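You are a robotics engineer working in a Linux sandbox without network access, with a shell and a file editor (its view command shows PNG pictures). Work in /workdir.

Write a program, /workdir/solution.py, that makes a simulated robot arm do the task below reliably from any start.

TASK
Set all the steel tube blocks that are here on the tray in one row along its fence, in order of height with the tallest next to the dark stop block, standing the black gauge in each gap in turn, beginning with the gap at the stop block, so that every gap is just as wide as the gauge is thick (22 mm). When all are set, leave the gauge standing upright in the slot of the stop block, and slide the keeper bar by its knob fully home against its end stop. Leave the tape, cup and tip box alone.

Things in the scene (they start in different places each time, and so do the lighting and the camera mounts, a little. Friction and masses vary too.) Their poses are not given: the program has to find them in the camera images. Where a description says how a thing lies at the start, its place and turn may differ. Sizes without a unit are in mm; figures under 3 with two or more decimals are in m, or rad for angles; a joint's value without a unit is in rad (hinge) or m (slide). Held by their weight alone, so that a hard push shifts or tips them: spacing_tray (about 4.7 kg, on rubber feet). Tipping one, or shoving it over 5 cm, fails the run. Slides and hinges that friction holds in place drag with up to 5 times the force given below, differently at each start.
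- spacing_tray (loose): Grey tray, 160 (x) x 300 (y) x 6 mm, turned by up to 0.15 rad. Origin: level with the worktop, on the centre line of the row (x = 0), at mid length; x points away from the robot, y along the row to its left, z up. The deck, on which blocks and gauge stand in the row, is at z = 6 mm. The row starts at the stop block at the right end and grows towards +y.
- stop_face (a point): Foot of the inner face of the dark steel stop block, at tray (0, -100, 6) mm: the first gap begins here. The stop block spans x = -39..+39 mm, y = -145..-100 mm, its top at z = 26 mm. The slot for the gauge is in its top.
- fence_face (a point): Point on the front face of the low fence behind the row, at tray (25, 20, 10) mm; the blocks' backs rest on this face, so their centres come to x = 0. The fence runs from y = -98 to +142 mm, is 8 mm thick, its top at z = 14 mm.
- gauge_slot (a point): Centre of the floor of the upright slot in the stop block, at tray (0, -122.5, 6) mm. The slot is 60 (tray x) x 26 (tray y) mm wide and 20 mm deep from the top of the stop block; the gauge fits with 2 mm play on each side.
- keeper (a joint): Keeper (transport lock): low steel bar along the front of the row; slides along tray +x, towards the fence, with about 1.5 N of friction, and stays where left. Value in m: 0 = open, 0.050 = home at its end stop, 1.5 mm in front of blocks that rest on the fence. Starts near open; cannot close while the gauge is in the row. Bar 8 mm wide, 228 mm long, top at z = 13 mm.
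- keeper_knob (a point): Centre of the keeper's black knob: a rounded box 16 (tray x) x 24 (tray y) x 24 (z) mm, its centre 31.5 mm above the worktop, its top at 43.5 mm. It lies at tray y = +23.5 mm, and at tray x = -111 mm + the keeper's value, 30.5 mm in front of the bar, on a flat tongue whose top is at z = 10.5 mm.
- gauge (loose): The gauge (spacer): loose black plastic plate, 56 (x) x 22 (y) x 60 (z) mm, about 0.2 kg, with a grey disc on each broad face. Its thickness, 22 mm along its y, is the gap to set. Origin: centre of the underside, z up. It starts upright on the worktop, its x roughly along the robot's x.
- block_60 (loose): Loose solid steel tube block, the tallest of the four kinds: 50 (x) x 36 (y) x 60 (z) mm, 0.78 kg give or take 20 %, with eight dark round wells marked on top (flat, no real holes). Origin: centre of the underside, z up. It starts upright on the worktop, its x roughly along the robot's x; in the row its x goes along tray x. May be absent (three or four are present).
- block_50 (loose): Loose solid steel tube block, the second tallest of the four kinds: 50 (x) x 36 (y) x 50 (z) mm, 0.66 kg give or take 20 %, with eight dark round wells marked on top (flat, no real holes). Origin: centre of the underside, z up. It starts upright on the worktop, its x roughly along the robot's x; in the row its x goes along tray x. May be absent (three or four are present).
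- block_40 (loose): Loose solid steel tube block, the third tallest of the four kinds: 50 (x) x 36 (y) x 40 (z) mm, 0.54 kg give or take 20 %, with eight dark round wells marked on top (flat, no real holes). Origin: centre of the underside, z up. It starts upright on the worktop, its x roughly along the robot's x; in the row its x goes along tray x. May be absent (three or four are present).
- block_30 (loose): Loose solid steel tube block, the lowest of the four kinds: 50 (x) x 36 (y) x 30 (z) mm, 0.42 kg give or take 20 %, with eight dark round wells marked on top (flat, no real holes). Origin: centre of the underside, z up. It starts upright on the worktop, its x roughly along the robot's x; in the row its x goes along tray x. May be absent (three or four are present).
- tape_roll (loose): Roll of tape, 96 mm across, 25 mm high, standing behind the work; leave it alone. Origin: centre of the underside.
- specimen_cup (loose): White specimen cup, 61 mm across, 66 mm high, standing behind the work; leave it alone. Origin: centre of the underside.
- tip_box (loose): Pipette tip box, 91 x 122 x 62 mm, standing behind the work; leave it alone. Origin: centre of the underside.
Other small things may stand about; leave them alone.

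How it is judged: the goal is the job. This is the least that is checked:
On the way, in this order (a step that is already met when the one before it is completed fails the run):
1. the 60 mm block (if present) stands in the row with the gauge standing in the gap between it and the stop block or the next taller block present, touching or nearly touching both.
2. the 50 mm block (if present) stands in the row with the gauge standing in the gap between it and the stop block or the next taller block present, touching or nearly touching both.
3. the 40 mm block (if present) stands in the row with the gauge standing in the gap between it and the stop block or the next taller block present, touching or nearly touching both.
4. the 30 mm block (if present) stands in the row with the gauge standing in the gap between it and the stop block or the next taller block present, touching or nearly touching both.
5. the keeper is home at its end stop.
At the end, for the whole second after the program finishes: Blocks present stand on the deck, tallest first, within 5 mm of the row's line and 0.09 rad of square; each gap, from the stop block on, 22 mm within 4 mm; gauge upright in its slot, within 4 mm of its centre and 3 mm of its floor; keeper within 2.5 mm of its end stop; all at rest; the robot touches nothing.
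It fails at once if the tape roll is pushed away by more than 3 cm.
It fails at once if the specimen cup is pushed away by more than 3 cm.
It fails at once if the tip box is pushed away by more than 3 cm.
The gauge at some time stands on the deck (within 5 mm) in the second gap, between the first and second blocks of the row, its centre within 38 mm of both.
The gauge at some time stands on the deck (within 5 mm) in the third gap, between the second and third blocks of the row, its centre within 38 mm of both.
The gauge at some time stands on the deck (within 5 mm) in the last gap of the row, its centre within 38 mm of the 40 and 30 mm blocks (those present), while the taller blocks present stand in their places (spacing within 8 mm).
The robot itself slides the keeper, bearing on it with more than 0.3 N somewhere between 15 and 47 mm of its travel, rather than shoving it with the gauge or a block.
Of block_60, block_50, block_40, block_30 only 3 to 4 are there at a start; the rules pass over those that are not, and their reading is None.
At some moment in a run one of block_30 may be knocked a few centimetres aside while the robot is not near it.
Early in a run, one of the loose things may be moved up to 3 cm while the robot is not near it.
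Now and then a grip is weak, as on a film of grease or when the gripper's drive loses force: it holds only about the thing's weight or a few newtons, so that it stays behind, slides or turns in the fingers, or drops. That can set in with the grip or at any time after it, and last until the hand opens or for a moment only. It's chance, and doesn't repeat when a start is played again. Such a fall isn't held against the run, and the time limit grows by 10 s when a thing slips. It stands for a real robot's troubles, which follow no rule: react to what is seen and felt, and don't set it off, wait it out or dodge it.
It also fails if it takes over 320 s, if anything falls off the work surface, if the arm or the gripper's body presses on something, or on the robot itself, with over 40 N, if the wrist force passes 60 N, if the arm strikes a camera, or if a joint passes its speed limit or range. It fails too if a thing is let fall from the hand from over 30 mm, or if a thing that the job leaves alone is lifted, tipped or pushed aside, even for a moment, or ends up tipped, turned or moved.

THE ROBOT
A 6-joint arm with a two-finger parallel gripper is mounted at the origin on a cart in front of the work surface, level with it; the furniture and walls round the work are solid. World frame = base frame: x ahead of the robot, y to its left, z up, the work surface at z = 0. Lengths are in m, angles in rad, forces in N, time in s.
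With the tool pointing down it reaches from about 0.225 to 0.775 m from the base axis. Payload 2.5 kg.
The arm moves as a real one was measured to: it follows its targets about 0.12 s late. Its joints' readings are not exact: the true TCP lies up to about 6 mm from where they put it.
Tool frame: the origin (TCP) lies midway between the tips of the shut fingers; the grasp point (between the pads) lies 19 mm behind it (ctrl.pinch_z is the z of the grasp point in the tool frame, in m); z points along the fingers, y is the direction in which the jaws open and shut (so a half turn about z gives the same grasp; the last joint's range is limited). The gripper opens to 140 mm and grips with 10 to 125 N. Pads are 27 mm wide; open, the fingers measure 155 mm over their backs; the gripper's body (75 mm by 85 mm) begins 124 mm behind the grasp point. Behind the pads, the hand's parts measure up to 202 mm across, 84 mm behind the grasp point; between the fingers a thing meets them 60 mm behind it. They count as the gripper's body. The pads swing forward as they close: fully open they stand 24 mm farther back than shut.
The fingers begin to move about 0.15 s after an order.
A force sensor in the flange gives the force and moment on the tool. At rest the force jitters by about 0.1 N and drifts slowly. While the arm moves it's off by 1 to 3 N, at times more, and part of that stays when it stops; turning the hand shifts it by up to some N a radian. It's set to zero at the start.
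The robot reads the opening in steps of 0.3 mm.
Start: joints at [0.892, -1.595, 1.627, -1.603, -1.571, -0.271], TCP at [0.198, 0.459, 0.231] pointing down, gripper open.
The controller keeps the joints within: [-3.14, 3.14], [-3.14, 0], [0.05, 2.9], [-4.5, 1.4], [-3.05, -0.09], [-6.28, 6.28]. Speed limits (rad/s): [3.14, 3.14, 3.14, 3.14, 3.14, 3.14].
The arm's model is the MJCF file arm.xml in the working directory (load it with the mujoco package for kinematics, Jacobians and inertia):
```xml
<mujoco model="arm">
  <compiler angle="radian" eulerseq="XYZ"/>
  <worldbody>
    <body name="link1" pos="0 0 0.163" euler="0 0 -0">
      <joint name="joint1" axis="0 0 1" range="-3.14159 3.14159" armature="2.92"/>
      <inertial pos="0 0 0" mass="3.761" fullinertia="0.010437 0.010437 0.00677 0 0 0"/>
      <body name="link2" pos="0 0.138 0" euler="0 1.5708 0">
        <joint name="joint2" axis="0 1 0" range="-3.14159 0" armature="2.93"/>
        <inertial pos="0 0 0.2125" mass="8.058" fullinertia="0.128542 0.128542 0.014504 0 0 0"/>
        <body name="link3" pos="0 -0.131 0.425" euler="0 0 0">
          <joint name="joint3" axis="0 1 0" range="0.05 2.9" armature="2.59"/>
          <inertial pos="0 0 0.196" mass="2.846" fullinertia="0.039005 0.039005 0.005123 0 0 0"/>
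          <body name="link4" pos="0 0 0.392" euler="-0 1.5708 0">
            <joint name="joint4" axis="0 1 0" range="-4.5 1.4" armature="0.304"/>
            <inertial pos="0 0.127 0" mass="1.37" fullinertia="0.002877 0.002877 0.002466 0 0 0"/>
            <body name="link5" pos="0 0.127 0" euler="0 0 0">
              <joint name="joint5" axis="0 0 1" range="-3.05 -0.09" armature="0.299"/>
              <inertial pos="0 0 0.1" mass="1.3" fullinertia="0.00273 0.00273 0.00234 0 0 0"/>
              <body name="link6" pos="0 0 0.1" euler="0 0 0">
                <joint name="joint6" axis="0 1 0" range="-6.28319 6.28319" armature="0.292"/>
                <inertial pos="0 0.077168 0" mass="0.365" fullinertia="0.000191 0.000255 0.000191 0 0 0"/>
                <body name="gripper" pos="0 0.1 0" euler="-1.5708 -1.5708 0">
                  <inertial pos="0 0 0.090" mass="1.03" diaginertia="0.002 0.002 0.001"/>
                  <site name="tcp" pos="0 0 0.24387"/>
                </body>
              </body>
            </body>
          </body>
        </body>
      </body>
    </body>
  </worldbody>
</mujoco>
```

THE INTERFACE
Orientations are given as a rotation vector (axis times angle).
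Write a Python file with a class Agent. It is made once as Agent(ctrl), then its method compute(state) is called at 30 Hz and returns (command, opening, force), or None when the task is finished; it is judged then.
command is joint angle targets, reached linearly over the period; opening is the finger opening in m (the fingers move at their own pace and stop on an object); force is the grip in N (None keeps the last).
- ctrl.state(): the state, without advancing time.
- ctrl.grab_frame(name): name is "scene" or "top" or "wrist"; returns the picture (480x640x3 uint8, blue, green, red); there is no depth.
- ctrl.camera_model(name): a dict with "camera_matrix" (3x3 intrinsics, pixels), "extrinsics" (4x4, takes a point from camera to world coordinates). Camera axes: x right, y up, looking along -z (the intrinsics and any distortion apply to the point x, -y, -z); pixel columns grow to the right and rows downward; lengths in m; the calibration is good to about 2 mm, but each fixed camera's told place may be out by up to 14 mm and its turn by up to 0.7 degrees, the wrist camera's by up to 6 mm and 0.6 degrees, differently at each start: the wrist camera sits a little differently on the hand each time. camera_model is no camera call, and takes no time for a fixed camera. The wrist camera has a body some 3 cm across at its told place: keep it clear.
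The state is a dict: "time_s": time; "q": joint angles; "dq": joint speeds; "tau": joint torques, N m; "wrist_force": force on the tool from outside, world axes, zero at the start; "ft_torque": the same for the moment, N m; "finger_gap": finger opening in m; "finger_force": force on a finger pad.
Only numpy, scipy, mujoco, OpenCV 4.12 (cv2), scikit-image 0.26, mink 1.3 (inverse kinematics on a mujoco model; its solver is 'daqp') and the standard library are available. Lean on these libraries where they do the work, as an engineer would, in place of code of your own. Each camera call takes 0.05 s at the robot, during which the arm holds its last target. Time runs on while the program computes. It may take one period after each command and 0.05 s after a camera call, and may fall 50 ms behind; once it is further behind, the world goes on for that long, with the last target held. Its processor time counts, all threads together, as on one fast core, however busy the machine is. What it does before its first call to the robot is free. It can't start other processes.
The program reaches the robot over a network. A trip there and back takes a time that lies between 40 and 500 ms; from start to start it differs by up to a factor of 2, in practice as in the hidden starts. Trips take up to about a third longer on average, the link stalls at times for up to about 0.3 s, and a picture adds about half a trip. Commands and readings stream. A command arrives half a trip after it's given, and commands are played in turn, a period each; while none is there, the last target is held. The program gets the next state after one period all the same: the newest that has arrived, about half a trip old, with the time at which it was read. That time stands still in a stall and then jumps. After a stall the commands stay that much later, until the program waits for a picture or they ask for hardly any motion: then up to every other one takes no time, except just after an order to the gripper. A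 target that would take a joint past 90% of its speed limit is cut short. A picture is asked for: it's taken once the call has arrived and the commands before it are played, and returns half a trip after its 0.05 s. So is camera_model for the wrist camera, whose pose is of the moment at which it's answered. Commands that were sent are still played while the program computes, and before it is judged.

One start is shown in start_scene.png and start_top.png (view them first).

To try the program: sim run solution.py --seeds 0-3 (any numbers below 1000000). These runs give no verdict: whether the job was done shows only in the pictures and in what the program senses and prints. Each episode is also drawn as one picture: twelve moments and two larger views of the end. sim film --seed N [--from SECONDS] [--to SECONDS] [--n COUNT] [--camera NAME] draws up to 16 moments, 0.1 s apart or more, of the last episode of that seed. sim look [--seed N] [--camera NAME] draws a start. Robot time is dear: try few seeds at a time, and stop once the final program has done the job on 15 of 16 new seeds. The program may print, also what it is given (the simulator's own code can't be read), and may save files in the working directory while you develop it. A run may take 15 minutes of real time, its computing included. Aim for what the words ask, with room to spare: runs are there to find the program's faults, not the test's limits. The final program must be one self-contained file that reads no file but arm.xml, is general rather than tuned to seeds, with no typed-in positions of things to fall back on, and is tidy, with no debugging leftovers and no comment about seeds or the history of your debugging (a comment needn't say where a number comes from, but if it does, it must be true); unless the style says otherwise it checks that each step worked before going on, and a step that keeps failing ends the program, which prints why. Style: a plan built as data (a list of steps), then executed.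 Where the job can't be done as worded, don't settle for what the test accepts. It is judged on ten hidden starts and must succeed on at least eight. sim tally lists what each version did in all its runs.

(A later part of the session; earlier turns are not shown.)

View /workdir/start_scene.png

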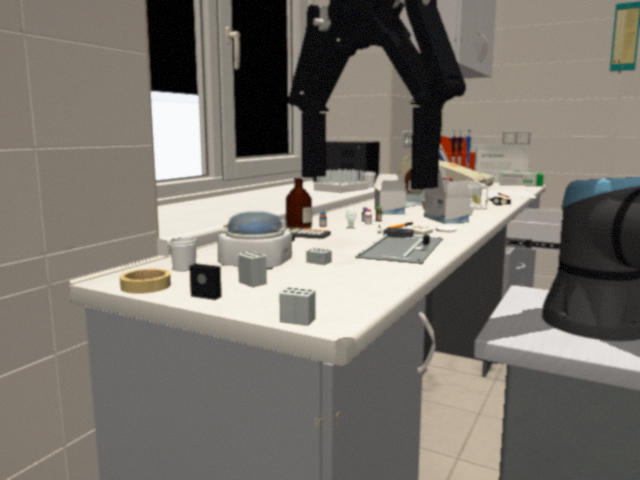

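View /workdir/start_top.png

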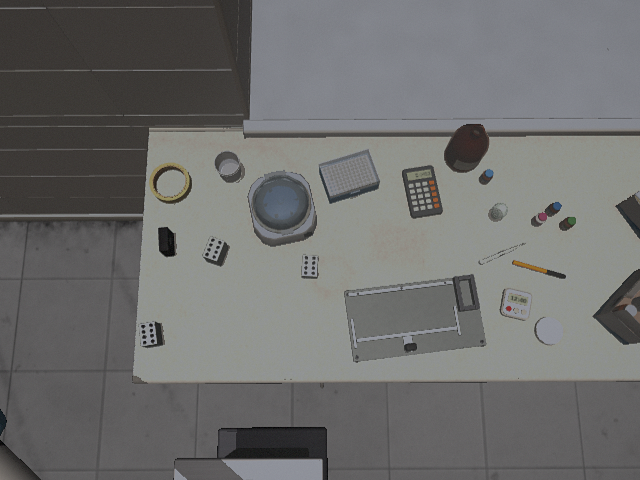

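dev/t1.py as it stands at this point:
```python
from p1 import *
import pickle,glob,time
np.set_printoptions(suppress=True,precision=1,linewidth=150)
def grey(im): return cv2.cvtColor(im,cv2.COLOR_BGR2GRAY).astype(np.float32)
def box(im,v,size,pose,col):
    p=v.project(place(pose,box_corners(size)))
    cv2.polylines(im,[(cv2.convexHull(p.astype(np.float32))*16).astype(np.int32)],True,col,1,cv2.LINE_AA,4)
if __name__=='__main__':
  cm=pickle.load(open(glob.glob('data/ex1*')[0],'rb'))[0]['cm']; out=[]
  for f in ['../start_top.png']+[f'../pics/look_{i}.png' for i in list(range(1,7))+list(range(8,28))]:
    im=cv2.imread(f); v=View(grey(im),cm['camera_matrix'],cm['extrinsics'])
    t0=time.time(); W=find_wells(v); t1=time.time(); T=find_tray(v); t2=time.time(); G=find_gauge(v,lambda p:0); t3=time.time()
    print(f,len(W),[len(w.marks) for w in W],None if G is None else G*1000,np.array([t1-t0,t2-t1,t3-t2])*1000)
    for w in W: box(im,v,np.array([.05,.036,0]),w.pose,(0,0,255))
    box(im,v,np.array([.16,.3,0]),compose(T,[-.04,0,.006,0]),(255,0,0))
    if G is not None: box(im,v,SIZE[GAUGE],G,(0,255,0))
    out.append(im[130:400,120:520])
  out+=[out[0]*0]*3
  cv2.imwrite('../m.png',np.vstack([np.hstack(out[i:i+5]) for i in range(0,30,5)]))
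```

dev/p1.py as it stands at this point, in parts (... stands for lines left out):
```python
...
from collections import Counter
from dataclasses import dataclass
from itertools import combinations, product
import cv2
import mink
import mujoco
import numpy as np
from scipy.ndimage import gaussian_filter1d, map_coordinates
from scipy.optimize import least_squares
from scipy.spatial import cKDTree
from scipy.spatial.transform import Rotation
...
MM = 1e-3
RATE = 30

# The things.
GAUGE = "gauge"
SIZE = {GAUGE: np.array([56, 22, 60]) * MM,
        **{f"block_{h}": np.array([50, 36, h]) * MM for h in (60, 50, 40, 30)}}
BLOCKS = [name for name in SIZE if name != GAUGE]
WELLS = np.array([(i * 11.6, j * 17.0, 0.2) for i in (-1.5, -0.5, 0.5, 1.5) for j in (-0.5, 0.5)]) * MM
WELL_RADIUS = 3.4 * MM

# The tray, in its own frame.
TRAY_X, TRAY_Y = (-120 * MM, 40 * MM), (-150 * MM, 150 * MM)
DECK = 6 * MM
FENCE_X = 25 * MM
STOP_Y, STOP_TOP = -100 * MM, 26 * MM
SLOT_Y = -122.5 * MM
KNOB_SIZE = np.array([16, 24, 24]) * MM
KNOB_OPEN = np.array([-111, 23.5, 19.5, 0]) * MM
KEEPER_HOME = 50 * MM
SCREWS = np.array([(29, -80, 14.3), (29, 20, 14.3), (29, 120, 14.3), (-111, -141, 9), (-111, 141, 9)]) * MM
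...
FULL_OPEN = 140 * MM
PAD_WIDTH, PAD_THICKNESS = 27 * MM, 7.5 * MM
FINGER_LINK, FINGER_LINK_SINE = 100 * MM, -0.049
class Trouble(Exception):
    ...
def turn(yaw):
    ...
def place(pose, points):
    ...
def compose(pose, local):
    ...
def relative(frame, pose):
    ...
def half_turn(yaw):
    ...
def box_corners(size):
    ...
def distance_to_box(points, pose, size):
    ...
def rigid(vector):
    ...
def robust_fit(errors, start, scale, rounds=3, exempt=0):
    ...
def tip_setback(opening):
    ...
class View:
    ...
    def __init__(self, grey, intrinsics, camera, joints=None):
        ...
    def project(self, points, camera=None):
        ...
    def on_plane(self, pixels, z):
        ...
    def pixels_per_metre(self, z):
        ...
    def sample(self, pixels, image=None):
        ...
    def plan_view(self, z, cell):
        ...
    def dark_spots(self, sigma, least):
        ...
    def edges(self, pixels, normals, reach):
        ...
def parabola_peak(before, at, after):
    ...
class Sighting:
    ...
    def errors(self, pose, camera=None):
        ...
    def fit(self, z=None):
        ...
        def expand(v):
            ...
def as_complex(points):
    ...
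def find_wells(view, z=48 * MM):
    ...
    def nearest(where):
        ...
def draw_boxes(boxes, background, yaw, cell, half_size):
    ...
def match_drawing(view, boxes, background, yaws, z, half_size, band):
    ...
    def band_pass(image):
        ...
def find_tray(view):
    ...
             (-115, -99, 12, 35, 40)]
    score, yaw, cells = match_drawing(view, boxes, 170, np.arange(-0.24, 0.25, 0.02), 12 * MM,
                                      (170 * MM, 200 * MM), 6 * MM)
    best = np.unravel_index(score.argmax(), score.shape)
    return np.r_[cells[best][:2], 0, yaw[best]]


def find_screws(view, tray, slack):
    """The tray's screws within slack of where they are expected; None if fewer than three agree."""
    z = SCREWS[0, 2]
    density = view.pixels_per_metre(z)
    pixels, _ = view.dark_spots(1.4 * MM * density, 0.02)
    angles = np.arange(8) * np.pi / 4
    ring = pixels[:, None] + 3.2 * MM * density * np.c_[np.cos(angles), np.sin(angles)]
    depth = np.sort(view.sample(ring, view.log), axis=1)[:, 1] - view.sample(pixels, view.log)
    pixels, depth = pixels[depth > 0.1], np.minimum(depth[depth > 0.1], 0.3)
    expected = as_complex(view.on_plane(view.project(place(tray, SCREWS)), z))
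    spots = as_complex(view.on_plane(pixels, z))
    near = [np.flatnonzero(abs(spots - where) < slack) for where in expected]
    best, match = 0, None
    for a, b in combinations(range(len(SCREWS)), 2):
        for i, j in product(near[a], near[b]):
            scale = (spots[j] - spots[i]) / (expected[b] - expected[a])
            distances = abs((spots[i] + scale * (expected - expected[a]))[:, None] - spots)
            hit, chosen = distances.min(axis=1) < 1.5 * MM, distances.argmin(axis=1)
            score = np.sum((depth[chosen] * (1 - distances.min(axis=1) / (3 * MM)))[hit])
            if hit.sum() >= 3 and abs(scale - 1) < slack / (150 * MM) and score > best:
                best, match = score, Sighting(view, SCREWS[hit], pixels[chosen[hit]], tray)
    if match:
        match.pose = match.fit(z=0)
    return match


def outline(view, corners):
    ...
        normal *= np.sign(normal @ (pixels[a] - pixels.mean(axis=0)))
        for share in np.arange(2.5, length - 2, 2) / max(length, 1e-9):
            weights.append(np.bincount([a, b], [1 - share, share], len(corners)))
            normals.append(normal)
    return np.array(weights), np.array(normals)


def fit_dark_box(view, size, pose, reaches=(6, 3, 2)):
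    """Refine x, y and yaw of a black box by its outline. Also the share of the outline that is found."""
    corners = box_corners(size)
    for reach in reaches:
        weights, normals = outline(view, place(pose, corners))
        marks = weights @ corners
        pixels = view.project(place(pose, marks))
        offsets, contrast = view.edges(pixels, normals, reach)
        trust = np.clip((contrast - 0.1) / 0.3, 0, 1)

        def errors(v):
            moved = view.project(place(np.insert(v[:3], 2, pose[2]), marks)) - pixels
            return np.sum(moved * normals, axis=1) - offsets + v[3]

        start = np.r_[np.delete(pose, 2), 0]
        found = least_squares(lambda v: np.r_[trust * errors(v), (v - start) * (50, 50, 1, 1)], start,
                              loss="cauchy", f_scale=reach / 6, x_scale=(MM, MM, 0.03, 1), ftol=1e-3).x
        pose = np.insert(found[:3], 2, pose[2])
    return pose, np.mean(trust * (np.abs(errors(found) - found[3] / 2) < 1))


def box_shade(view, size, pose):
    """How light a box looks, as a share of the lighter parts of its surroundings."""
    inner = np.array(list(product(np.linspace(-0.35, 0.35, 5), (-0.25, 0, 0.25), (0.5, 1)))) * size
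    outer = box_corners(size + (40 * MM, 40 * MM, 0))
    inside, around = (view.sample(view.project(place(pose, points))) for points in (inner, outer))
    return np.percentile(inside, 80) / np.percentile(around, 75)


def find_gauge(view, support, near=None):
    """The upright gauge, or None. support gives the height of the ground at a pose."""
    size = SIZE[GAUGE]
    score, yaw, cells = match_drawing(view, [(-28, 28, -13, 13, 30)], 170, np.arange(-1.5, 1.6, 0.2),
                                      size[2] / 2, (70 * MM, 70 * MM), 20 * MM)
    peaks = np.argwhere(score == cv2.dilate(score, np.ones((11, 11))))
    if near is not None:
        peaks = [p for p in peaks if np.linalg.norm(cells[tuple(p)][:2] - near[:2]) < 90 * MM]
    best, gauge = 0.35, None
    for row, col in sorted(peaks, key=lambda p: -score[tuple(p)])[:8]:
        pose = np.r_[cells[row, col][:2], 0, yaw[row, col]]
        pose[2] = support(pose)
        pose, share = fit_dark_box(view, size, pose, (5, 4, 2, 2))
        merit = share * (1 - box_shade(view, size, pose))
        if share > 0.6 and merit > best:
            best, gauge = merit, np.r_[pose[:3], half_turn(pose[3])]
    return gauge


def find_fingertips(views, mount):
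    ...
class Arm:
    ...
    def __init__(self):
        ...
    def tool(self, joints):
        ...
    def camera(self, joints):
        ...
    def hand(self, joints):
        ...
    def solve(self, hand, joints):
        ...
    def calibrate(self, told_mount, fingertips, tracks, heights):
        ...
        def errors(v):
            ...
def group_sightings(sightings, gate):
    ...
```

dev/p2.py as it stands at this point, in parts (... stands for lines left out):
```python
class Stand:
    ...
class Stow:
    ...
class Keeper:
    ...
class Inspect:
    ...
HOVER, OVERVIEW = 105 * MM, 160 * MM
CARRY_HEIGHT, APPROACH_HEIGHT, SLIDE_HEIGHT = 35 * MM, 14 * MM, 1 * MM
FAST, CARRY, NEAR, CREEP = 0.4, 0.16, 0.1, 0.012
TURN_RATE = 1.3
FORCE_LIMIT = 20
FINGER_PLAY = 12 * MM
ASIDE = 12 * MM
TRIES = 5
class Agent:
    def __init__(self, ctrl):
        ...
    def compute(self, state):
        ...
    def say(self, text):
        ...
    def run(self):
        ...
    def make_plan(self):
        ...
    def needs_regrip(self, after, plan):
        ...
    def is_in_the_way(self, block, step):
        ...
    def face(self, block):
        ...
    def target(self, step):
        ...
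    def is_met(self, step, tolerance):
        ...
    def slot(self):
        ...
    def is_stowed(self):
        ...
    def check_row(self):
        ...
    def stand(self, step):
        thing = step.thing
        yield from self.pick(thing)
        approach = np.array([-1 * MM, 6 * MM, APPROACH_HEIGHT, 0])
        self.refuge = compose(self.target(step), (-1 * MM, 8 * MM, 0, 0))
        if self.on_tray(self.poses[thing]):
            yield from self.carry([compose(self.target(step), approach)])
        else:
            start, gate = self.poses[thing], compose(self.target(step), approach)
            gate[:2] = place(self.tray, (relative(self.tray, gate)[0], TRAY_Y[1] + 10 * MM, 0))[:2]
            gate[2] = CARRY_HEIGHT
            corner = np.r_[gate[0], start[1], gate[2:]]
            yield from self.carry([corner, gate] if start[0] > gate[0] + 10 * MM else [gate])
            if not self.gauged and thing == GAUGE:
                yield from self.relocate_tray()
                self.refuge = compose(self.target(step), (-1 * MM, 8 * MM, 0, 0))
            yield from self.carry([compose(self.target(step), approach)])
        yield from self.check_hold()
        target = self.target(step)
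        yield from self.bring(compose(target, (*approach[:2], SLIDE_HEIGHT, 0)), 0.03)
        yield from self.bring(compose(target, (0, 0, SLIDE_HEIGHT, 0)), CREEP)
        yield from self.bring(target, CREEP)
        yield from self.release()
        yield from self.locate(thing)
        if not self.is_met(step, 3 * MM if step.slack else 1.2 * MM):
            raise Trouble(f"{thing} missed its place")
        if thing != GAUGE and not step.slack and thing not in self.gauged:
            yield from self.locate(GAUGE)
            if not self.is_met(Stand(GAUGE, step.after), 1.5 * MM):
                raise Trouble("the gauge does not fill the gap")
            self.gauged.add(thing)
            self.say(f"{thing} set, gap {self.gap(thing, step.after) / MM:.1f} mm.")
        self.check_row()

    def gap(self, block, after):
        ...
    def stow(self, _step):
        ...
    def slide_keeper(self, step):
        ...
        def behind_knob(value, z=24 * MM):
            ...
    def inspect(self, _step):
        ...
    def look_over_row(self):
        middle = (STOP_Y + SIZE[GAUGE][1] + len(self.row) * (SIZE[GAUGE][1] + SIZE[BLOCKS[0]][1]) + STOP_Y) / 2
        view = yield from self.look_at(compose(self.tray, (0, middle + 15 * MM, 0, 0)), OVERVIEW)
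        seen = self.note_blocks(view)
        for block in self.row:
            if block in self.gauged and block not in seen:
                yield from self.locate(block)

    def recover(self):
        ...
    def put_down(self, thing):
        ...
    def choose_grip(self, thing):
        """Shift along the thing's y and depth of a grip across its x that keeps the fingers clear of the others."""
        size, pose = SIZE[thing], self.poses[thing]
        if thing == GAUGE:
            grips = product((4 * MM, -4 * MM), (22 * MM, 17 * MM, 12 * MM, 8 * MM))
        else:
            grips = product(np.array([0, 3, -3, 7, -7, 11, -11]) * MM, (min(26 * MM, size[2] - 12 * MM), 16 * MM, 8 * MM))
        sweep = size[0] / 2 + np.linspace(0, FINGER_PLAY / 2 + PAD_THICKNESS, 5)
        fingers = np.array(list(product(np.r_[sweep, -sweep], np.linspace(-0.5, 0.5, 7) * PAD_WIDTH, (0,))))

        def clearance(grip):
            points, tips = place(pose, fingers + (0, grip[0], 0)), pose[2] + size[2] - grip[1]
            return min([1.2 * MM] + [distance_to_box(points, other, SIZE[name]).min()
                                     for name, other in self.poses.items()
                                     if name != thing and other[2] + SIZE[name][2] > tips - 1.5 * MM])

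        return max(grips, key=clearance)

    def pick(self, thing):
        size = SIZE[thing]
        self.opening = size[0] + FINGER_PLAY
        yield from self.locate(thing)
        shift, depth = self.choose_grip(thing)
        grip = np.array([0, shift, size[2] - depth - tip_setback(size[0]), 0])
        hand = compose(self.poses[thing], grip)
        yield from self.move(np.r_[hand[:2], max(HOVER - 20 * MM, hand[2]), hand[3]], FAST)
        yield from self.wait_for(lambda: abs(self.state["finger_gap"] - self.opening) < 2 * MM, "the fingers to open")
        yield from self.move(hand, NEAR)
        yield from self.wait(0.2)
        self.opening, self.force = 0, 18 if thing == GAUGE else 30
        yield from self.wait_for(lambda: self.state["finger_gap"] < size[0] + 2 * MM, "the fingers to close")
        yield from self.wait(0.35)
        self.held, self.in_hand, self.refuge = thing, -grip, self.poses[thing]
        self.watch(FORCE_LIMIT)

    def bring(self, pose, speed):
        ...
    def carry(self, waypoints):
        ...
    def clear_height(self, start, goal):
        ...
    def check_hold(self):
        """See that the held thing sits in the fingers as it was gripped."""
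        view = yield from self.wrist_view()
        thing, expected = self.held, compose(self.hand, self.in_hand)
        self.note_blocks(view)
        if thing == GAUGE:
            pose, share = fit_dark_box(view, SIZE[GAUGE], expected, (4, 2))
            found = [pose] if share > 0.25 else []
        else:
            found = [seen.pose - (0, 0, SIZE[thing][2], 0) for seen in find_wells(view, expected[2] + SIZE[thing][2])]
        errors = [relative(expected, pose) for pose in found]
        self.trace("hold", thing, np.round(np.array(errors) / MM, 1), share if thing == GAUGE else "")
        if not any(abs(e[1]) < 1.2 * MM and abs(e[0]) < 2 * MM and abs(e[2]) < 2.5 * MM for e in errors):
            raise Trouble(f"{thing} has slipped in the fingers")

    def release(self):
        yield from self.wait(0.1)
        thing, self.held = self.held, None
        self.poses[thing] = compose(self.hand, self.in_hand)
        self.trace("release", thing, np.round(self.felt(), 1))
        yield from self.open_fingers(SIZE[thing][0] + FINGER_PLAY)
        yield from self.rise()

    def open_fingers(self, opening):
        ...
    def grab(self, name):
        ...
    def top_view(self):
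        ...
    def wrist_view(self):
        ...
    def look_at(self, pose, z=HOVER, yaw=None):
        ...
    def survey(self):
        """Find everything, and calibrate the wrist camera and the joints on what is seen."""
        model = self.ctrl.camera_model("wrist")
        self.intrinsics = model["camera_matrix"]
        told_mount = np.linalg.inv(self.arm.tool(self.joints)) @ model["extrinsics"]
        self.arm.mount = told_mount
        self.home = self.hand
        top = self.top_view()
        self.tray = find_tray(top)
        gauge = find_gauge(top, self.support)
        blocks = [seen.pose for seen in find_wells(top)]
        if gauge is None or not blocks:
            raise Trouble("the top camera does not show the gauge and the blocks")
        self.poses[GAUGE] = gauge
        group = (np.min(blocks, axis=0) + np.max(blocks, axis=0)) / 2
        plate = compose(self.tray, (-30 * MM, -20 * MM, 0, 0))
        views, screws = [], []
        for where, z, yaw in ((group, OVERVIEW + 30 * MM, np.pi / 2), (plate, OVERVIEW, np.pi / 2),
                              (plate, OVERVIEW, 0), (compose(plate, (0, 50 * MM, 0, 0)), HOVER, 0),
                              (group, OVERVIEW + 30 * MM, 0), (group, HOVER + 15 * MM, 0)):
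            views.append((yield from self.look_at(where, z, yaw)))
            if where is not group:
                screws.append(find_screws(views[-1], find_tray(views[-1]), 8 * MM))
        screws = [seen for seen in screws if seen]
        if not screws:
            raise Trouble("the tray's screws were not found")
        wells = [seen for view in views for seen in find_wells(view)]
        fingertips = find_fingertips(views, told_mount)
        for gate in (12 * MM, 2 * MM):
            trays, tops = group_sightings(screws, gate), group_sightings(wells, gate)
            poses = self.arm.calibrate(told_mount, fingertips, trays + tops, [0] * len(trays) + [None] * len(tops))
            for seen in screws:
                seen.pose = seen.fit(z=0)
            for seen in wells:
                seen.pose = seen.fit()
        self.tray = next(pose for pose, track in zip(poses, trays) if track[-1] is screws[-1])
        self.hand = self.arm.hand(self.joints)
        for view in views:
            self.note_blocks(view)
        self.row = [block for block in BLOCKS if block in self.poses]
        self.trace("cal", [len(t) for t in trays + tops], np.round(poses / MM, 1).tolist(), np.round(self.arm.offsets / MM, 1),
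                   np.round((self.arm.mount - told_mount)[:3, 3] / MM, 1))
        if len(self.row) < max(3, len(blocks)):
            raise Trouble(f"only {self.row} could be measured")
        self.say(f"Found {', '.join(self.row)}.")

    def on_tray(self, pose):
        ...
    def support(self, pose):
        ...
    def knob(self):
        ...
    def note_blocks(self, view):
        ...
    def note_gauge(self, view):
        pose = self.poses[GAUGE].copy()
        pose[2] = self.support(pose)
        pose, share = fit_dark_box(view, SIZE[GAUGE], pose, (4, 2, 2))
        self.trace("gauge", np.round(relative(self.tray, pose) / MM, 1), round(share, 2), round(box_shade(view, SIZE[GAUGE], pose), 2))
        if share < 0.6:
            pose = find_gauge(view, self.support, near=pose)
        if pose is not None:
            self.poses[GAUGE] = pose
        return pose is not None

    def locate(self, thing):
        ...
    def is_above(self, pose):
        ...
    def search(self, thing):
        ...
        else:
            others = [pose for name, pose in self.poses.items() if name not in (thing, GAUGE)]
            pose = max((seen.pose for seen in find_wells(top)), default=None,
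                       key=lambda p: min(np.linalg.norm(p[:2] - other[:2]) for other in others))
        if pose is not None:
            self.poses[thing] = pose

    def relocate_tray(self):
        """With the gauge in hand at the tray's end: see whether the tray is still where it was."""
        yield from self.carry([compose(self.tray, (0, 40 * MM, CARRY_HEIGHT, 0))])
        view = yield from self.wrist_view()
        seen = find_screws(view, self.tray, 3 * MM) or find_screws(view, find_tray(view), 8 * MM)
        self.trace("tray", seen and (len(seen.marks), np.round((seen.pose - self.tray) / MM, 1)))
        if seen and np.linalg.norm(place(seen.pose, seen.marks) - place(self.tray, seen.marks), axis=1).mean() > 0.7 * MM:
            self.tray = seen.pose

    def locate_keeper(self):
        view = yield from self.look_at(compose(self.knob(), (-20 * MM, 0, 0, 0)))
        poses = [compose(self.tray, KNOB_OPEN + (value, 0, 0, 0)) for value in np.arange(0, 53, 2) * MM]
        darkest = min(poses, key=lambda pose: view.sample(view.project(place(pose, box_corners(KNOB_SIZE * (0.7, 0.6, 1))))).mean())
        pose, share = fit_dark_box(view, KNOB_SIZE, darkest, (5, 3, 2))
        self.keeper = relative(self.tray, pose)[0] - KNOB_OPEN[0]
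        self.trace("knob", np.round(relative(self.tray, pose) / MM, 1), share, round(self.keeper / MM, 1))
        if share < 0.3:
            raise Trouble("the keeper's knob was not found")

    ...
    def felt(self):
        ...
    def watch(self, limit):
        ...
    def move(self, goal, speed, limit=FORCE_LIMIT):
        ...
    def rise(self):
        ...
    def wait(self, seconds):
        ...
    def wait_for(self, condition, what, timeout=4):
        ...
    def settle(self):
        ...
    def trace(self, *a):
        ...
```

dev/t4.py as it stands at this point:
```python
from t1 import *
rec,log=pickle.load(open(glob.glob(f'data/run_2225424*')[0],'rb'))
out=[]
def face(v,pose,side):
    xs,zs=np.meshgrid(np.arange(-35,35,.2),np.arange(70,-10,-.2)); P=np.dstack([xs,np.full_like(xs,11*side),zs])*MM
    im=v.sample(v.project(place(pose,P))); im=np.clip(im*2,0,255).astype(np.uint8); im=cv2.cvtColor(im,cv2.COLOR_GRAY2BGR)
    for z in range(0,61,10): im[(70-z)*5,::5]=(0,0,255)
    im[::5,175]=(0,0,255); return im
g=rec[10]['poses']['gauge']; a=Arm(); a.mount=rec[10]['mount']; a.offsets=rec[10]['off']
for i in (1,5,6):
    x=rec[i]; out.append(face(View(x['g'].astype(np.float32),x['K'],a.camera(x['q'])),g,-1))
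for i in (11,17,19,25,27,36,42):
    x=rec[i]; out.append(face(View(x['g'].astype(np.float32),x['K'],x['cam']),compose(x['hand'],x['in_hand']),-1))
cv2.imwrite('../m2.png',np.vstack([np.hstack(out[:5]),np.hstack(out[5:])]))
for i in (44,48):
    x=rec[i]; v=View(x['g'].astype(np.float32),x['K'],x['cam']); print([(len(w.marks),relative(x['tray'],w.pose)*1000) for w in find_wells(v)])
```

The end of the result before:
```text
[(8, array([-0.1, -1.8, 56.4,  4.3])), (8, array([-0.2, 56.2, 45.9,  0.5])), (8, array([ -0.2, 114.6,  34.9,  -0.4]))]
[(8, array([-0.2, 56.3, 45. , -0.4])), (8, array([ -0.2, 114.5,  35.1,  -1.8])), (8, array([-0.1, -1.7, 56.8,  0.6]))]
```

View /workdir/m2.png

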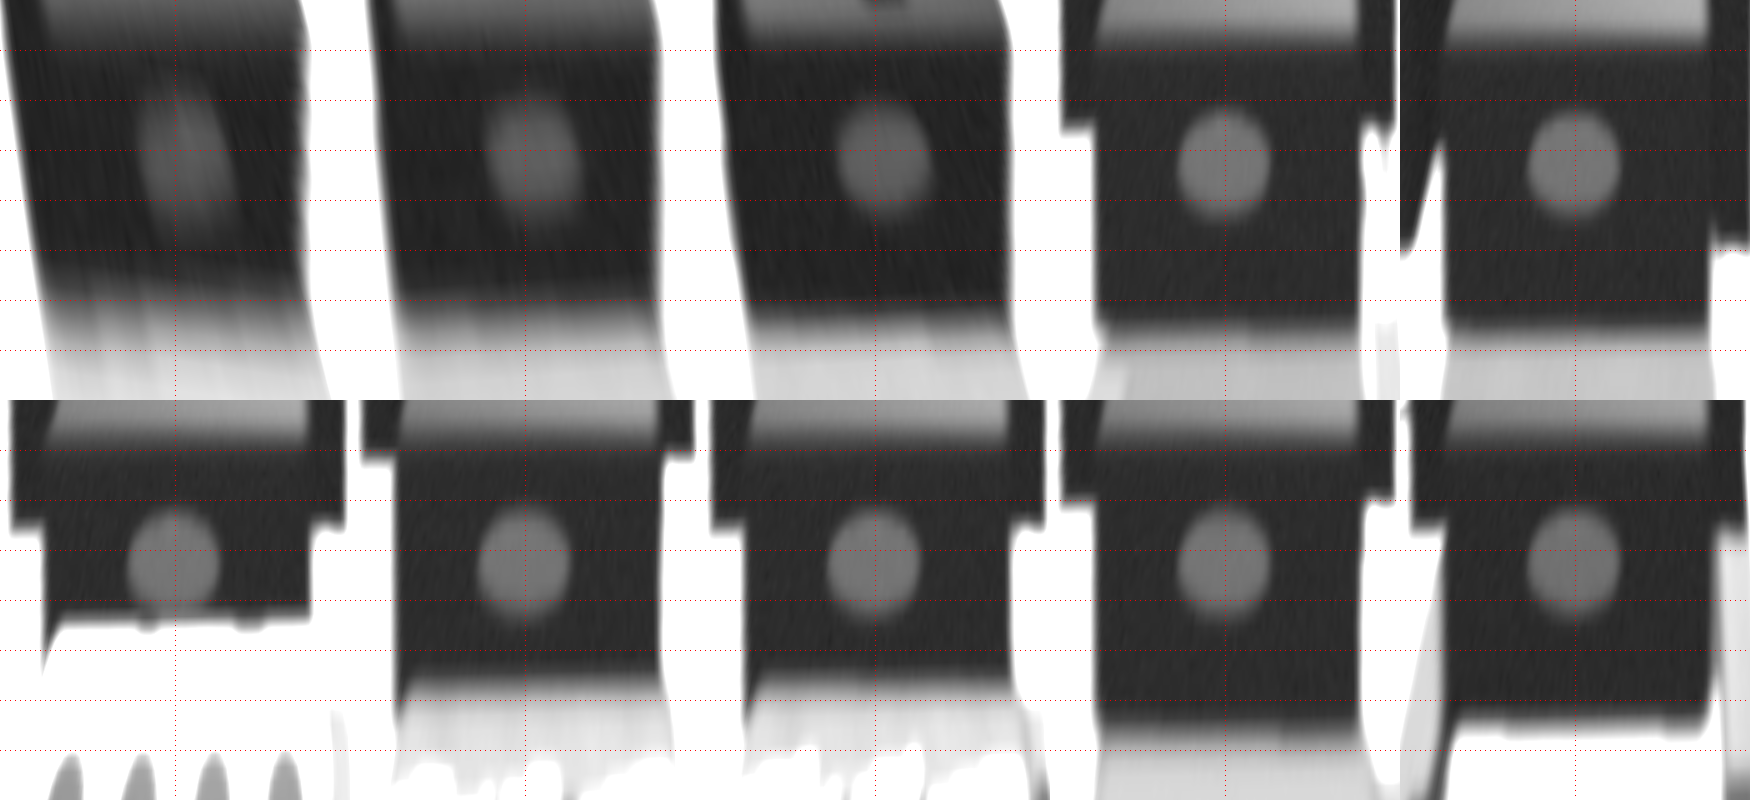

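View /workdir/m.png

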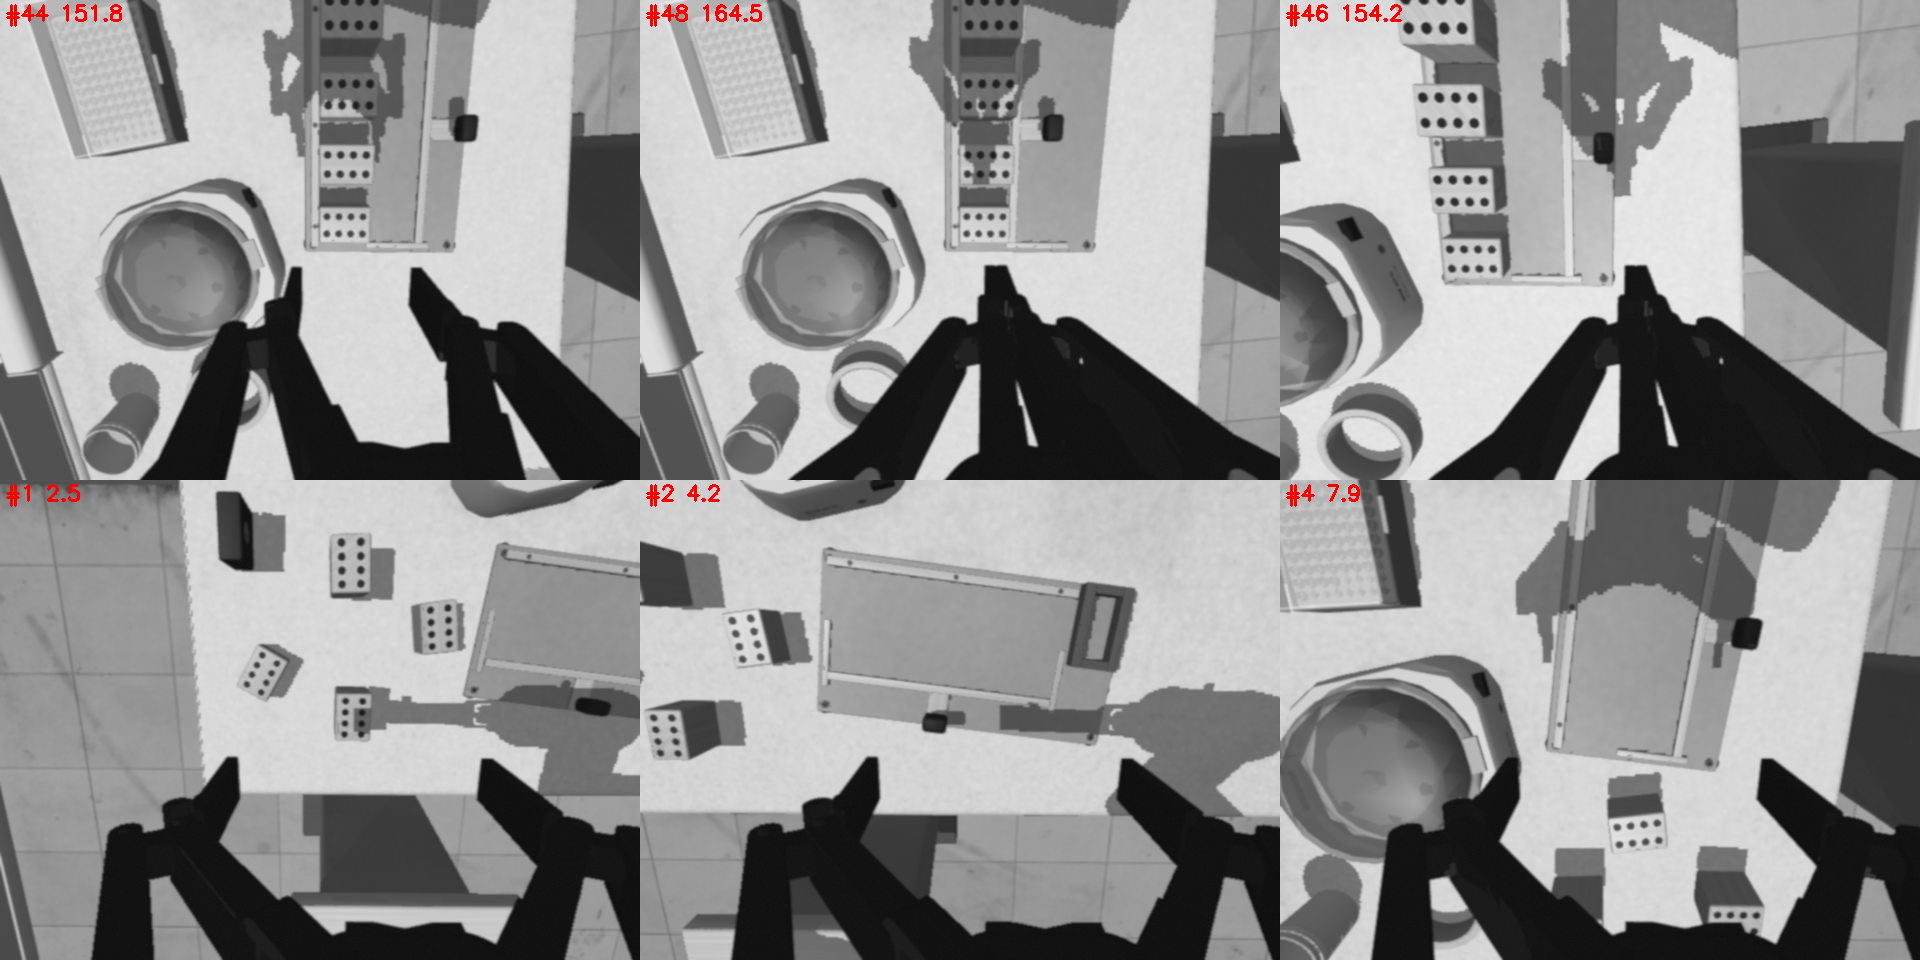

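```bash
cd /workdir/dev; python - <<'E'
def sub(s,a,b):
    assert s.count(a)==1,(s.count(a),a); return s.replace(a,b)
def between(s,a,b,new):
    i=s.index(a); j=s.index(b,i); return s[:i]+new+s[j:]
s=open('p1.py').read()
s=sub(s,"WELL_RADIUS = 3.4 * MM\n","WELL_RADIUS = 3.4 * MM\nDISC_HEIGHT, DISC_RADIUS = 38 * MM, 9 * MM\n")
s=between(s,"def fit_dark_box(","def box_shade(",'''def fit_dark_box(view, size, pose, search=12 * MM):
    """Refine x, y and yaw of a black box by its outline. Also how fully the outline is found, 0 to 1."""
    corners = box_corners(size)
    top = pose[2] + size[2]
    span = int(search * view.pixels_per_metre(top))
    shifts = np.array(list(product(np.arange(-span, span + 1, 1.5), repeat=2)))
    for reach in (4, 2, 2):
        weights, normals = outline(view, place(pose, corners))
        marks = weights @ corners
        pixels = view.project(place(pose, marks))
        along = np.diff(view.project(place(pose, np.array([(0, 0, 0), (size[0], 0, 0)]))), axis=0)[0]
        ends = np.abs(normals @ along) > 0.5 * np.linalg.norm(along)
        shift = np.zeros(2)
        if reach == 4:
            trial = pixels + shifts[:, None]
            rise = np.clip(view.sample(trial + 2 * normals, view.log) - view.sample(trial - 2 * normals, view.log), -0.3, 1)
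            shift = shifts[np.argmax(rise[:, ends].mean(axis=1) + rise[:, ~ends].mean(axis=1))]
        offsets, contrast = view.edges(pixels + shift, normals, reach)
        offsets += normals @ shift
        trust = np.clip((contrast - 0.1) / 0.3, 0, 1)

        def errors(v):
            moved = view.project(place(np.insert(v[:3], 2, pose[2]), marks)) - pixels
            return np.sum(moved * normals, axis=1) - offsets + v[3]

        centre = np.diff(view.on_plane(pixels[0] + np.array([(0, 0), shift]), top), axis=0)[0, :2] + pose[:2]
        start = np.r_[centre, pose[3], 0]
        found = least_squares(lambda v: np.r_[trust * errors(v), (v - start) * (50, 50, 1, 1)], start,
                              loss="cauchy", f_scale=reach / 6, x_scale=(MM, MM, 0.03, 1), ftol=1e-3).x
        pose = np.insert(found[:3], 2, pose[2])
    support = trust * (np.abs(errors(found) - found[3] / 2) < 1)
    return pose, min(support[ends].mean(), support[~ends].mean())


def disc_offset(view, pose):
    """How far above its place the disc on an upright gauge's -y face appears; None if it is not seen."""
    angles = np.arange(12) * np.pi / 6
    circle = np.c_[np.cos(angles), np.zeros(12), np.sin(angles)] * DISC_RADIUS
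    inner, outer = 0.6 * circle, 1.4 * circle[circle[:, 2] > -0.6 * DISC_RADIUS]
    offsets = np.arange(-12, 12.1, 0.5) * MM
    centres = np.array([(0, -SIZE[GAUGE][1] / 2, DISC_HEIGHT + offset) for offset in offsets])[:, None]
    light, dark = (view.sample(view.project(place(pose, centres + ring)), view.log) for ring in (inner, outer))
    contrast = np.percentile(light, 25, axis=1) - np.percentile(dark, 75, axis=1)
    return offsets[contrast > 0.8 * contrast.max()].mean() if contrast.max() > 0.12 else None


''')
s=sub(s,"pose, share = fit_dark_box(view, size, pose, (5, 4, 2, 2))","pose, share = fit_dark_box(view, size, pose)")
s=sub(s,"share > 0.6 and merit","share > 0.5 and merit")
s=sub(s,"best, gauge = 0.35, None","best, gauge = 0.3, None")
s=sub(s,'''def find_screws(view, tray, slack):
    """The tray's screws within slack of where they are expected; None if fewer than three agree."""''','''def find_screws(view, tray, slack, least=3):
    """The tray's screws within slack of where they are expected; None if too few agree."""''')
s=sub(s,"hit.sum() >= 3 and abs(scale - 1) < slack / (150 * MM)","hit.sum() >= least and abs(scale - 1) < max(0.02, slack / (150 * MM))")
open('p1.py','w').write(s)

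s=open('p2.py').read()
s=between(s,"        if thing == GAUGE:\n            pose, share = fit_dark_box(view, SIZE[GAUGE], expected","    def release(",'''        if thing == GAUGE:
            offset = disc_offset(view, expected)
            self.trace("hold", thing, offset and round(offset / MM, 1))
            sits = offset is not None and abs(offset) < 4 * MM
        else:
            top = expected + (0, 0, SIZE[thing][2], 0)
            self.trace("hold", thing, min([np.abs(seen.errors(top)).mean() for seen in find_wells(view, top[2])], default=None))
            sits = any(np.abs(seen.errors(top)).mean() < 1 for seen in find_wells(view, top[2]))
        if not sits:
            raise Trouble(f"{thing} has slipped in the fingers")

''')
s=between(s,"    def relocate_tray(","    def locate_keeper(",'''    def check_tray(self):
        """From the tray's open end: see that its screws are still in place, or else measure it anew."""
        view = yield from self.wrist_view()
        self.trace("tray", find_screws(view, self.tray, 0.8 * MM, least=2) is not None)
        if find_screws(view, self.tray, 0.8 * MM, least=2):
            return
        for yaw in (0, 0.4):
            view = yield from self.look_at(compose(self.tray, (-20 * MM, -25 * MM, 0, 0)), OVERVIEW - 20 * MM, yaw)
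            seen = find_screws(view, find_tray(view), 8 * MM)
            if seen:
                self.trace("tray moved", np.round((seen.pose - self.tray) / MM, 1))
                self.tray = seen.pose
                return
        raise Trouble("the tray's screws were not found")

''')
s=sub(s,"self.relocate_tray()","self.check_tray()")
s=sub(s,"middle + 15 * MM","middle - 12 * MM")
s=sub(s,"(compose(plate, (0, 50 * MM, 0, 0)), HOVER, 0)","(compose(plate, (0, -25 * MM, 0, 0)), HOVER, 0)")
s=sub(s,"fit_dark_box(view, SIZE[GAUGE], pose, (4, 2, 2))","fit_dark_box(view, SIZE[GAUGE], pose)")
s=sub(s,"fit_dark_box(view, KNOB_SIZE, darkest, (5, 3, 2))","fit_dark_box(view, KNOB_SIZE, darkest, 4 * MM)")
s=sub(s,"yield from self.bring(target, CREEP)","yield from self.bring(compose(target, (0, 0, 0.3 * MM, 0)), CREEP)")
s=sub(s,'''        self.watch(FORCE_LIMIT)
''','''        self.trace("grip", thing, np.round(grip / MM, 1))
        self.watch(FORCE_LIMIT)
''')
open('p2.py','w').write(s)
E
cat > t5.py <<'E'
from t1 import *
rec,log=pickle.load(open(glob.glob(f'data/run_2225424*')[0],'rb'))
for i,x in enumerate(rec):
    v=View(x['g'].astype(np.float32),x['K'],x['cam'])
    if x.get('held')=='gauge': print(i,'disc',disc_offset(v,compose(x['hand'],x['in_hand']))*1000, find_screws(v,x['tray'],.8*MM,2) is not None)
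    elif i in (7,8,9,12,16,18,20,24,26,28,35,37,41,43):
        p=x['poses']['gauge'].copy(); p[2]=round(p[2]/.006)*.006; t=time.time(); p,s=fit_dark_box(v,SIZE[GAUGE],p); t=time.time()-t; g=find_gauge(v,lambda q:p[2],p)
        print(i,relative(x['tray'],p)*1000,round(s,2),round(t,3),g if g is None else relative(x['tray'],g)*1000)
E
python t5.py; python t1.py | grep -c None
```

```text
7 [  9.3 409.4  -0.  108.9] 0.96 0.041 [  9.3 409.4  -0.  108.9]
8 [  9.2 409.2  -0.  109.3] 0.93 0.035 [  9.2 409.2  -0.  109.3]
9 [  7.6 408.8  -0.  109.6] 0.93 0.032 [  7.6 408.8  -0.  109.6]
10 disc 0.7499999999999999 True
11 disc 0.7499999999999999 False
12 [ -3.4 -89.    6.    1. ] 0.86 0.032 [ -3.8 -89.    6.    1.2]
16 [ -3.1 -88.8   6.    4.2] 0.72 0.021 [ -3.1 -88.8   6.    4.2]
17 disc 0.7499999999999999 True
18 [ -3.8 -18.8   6.   -1. ] 0.93 0.034 [ -3.8 -18.8   6.   -1. ]
19 disc 0.7499999999999999 True
20 [ -3.5 -30.9   6.    1. ] 0.97 0.029 [ -3.5 -30.9   6.    1. ]
24 [ -3.3 -30.9   6.    0.5] 0.69 0.025 [ -3.3 -30.9   6.    0.5]
25 disc 1.0 True
26 [-4.5 35.3  6.   1.7] 0.93 0.029 [-4.5 35.3  6.   1.7]
27 disc 0.7499999999999999 True
28 [-3.8 27.1  6.   1.3] 0.93 0.017 [-3.8 27.1  6.   1.3]
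35 [-3.4 27.1  6.   2.2] 0.86 0.014 [-3.4 27.1  6.   2.2]
36 disc 1.0 True
37 [-3.8 85.5  6.  -1.8] 0.93 0.019 [-3.8 85.5  6.  -1.8]
41 [-3.9 85.1  6.  -0.7] 0.9 0.026 [-3.9 85.1  6.  -0.7]
42 disc 1.25 False
43 [  -0.8 -122.4    6.     1.6] 0.28 0.016 None
0
```

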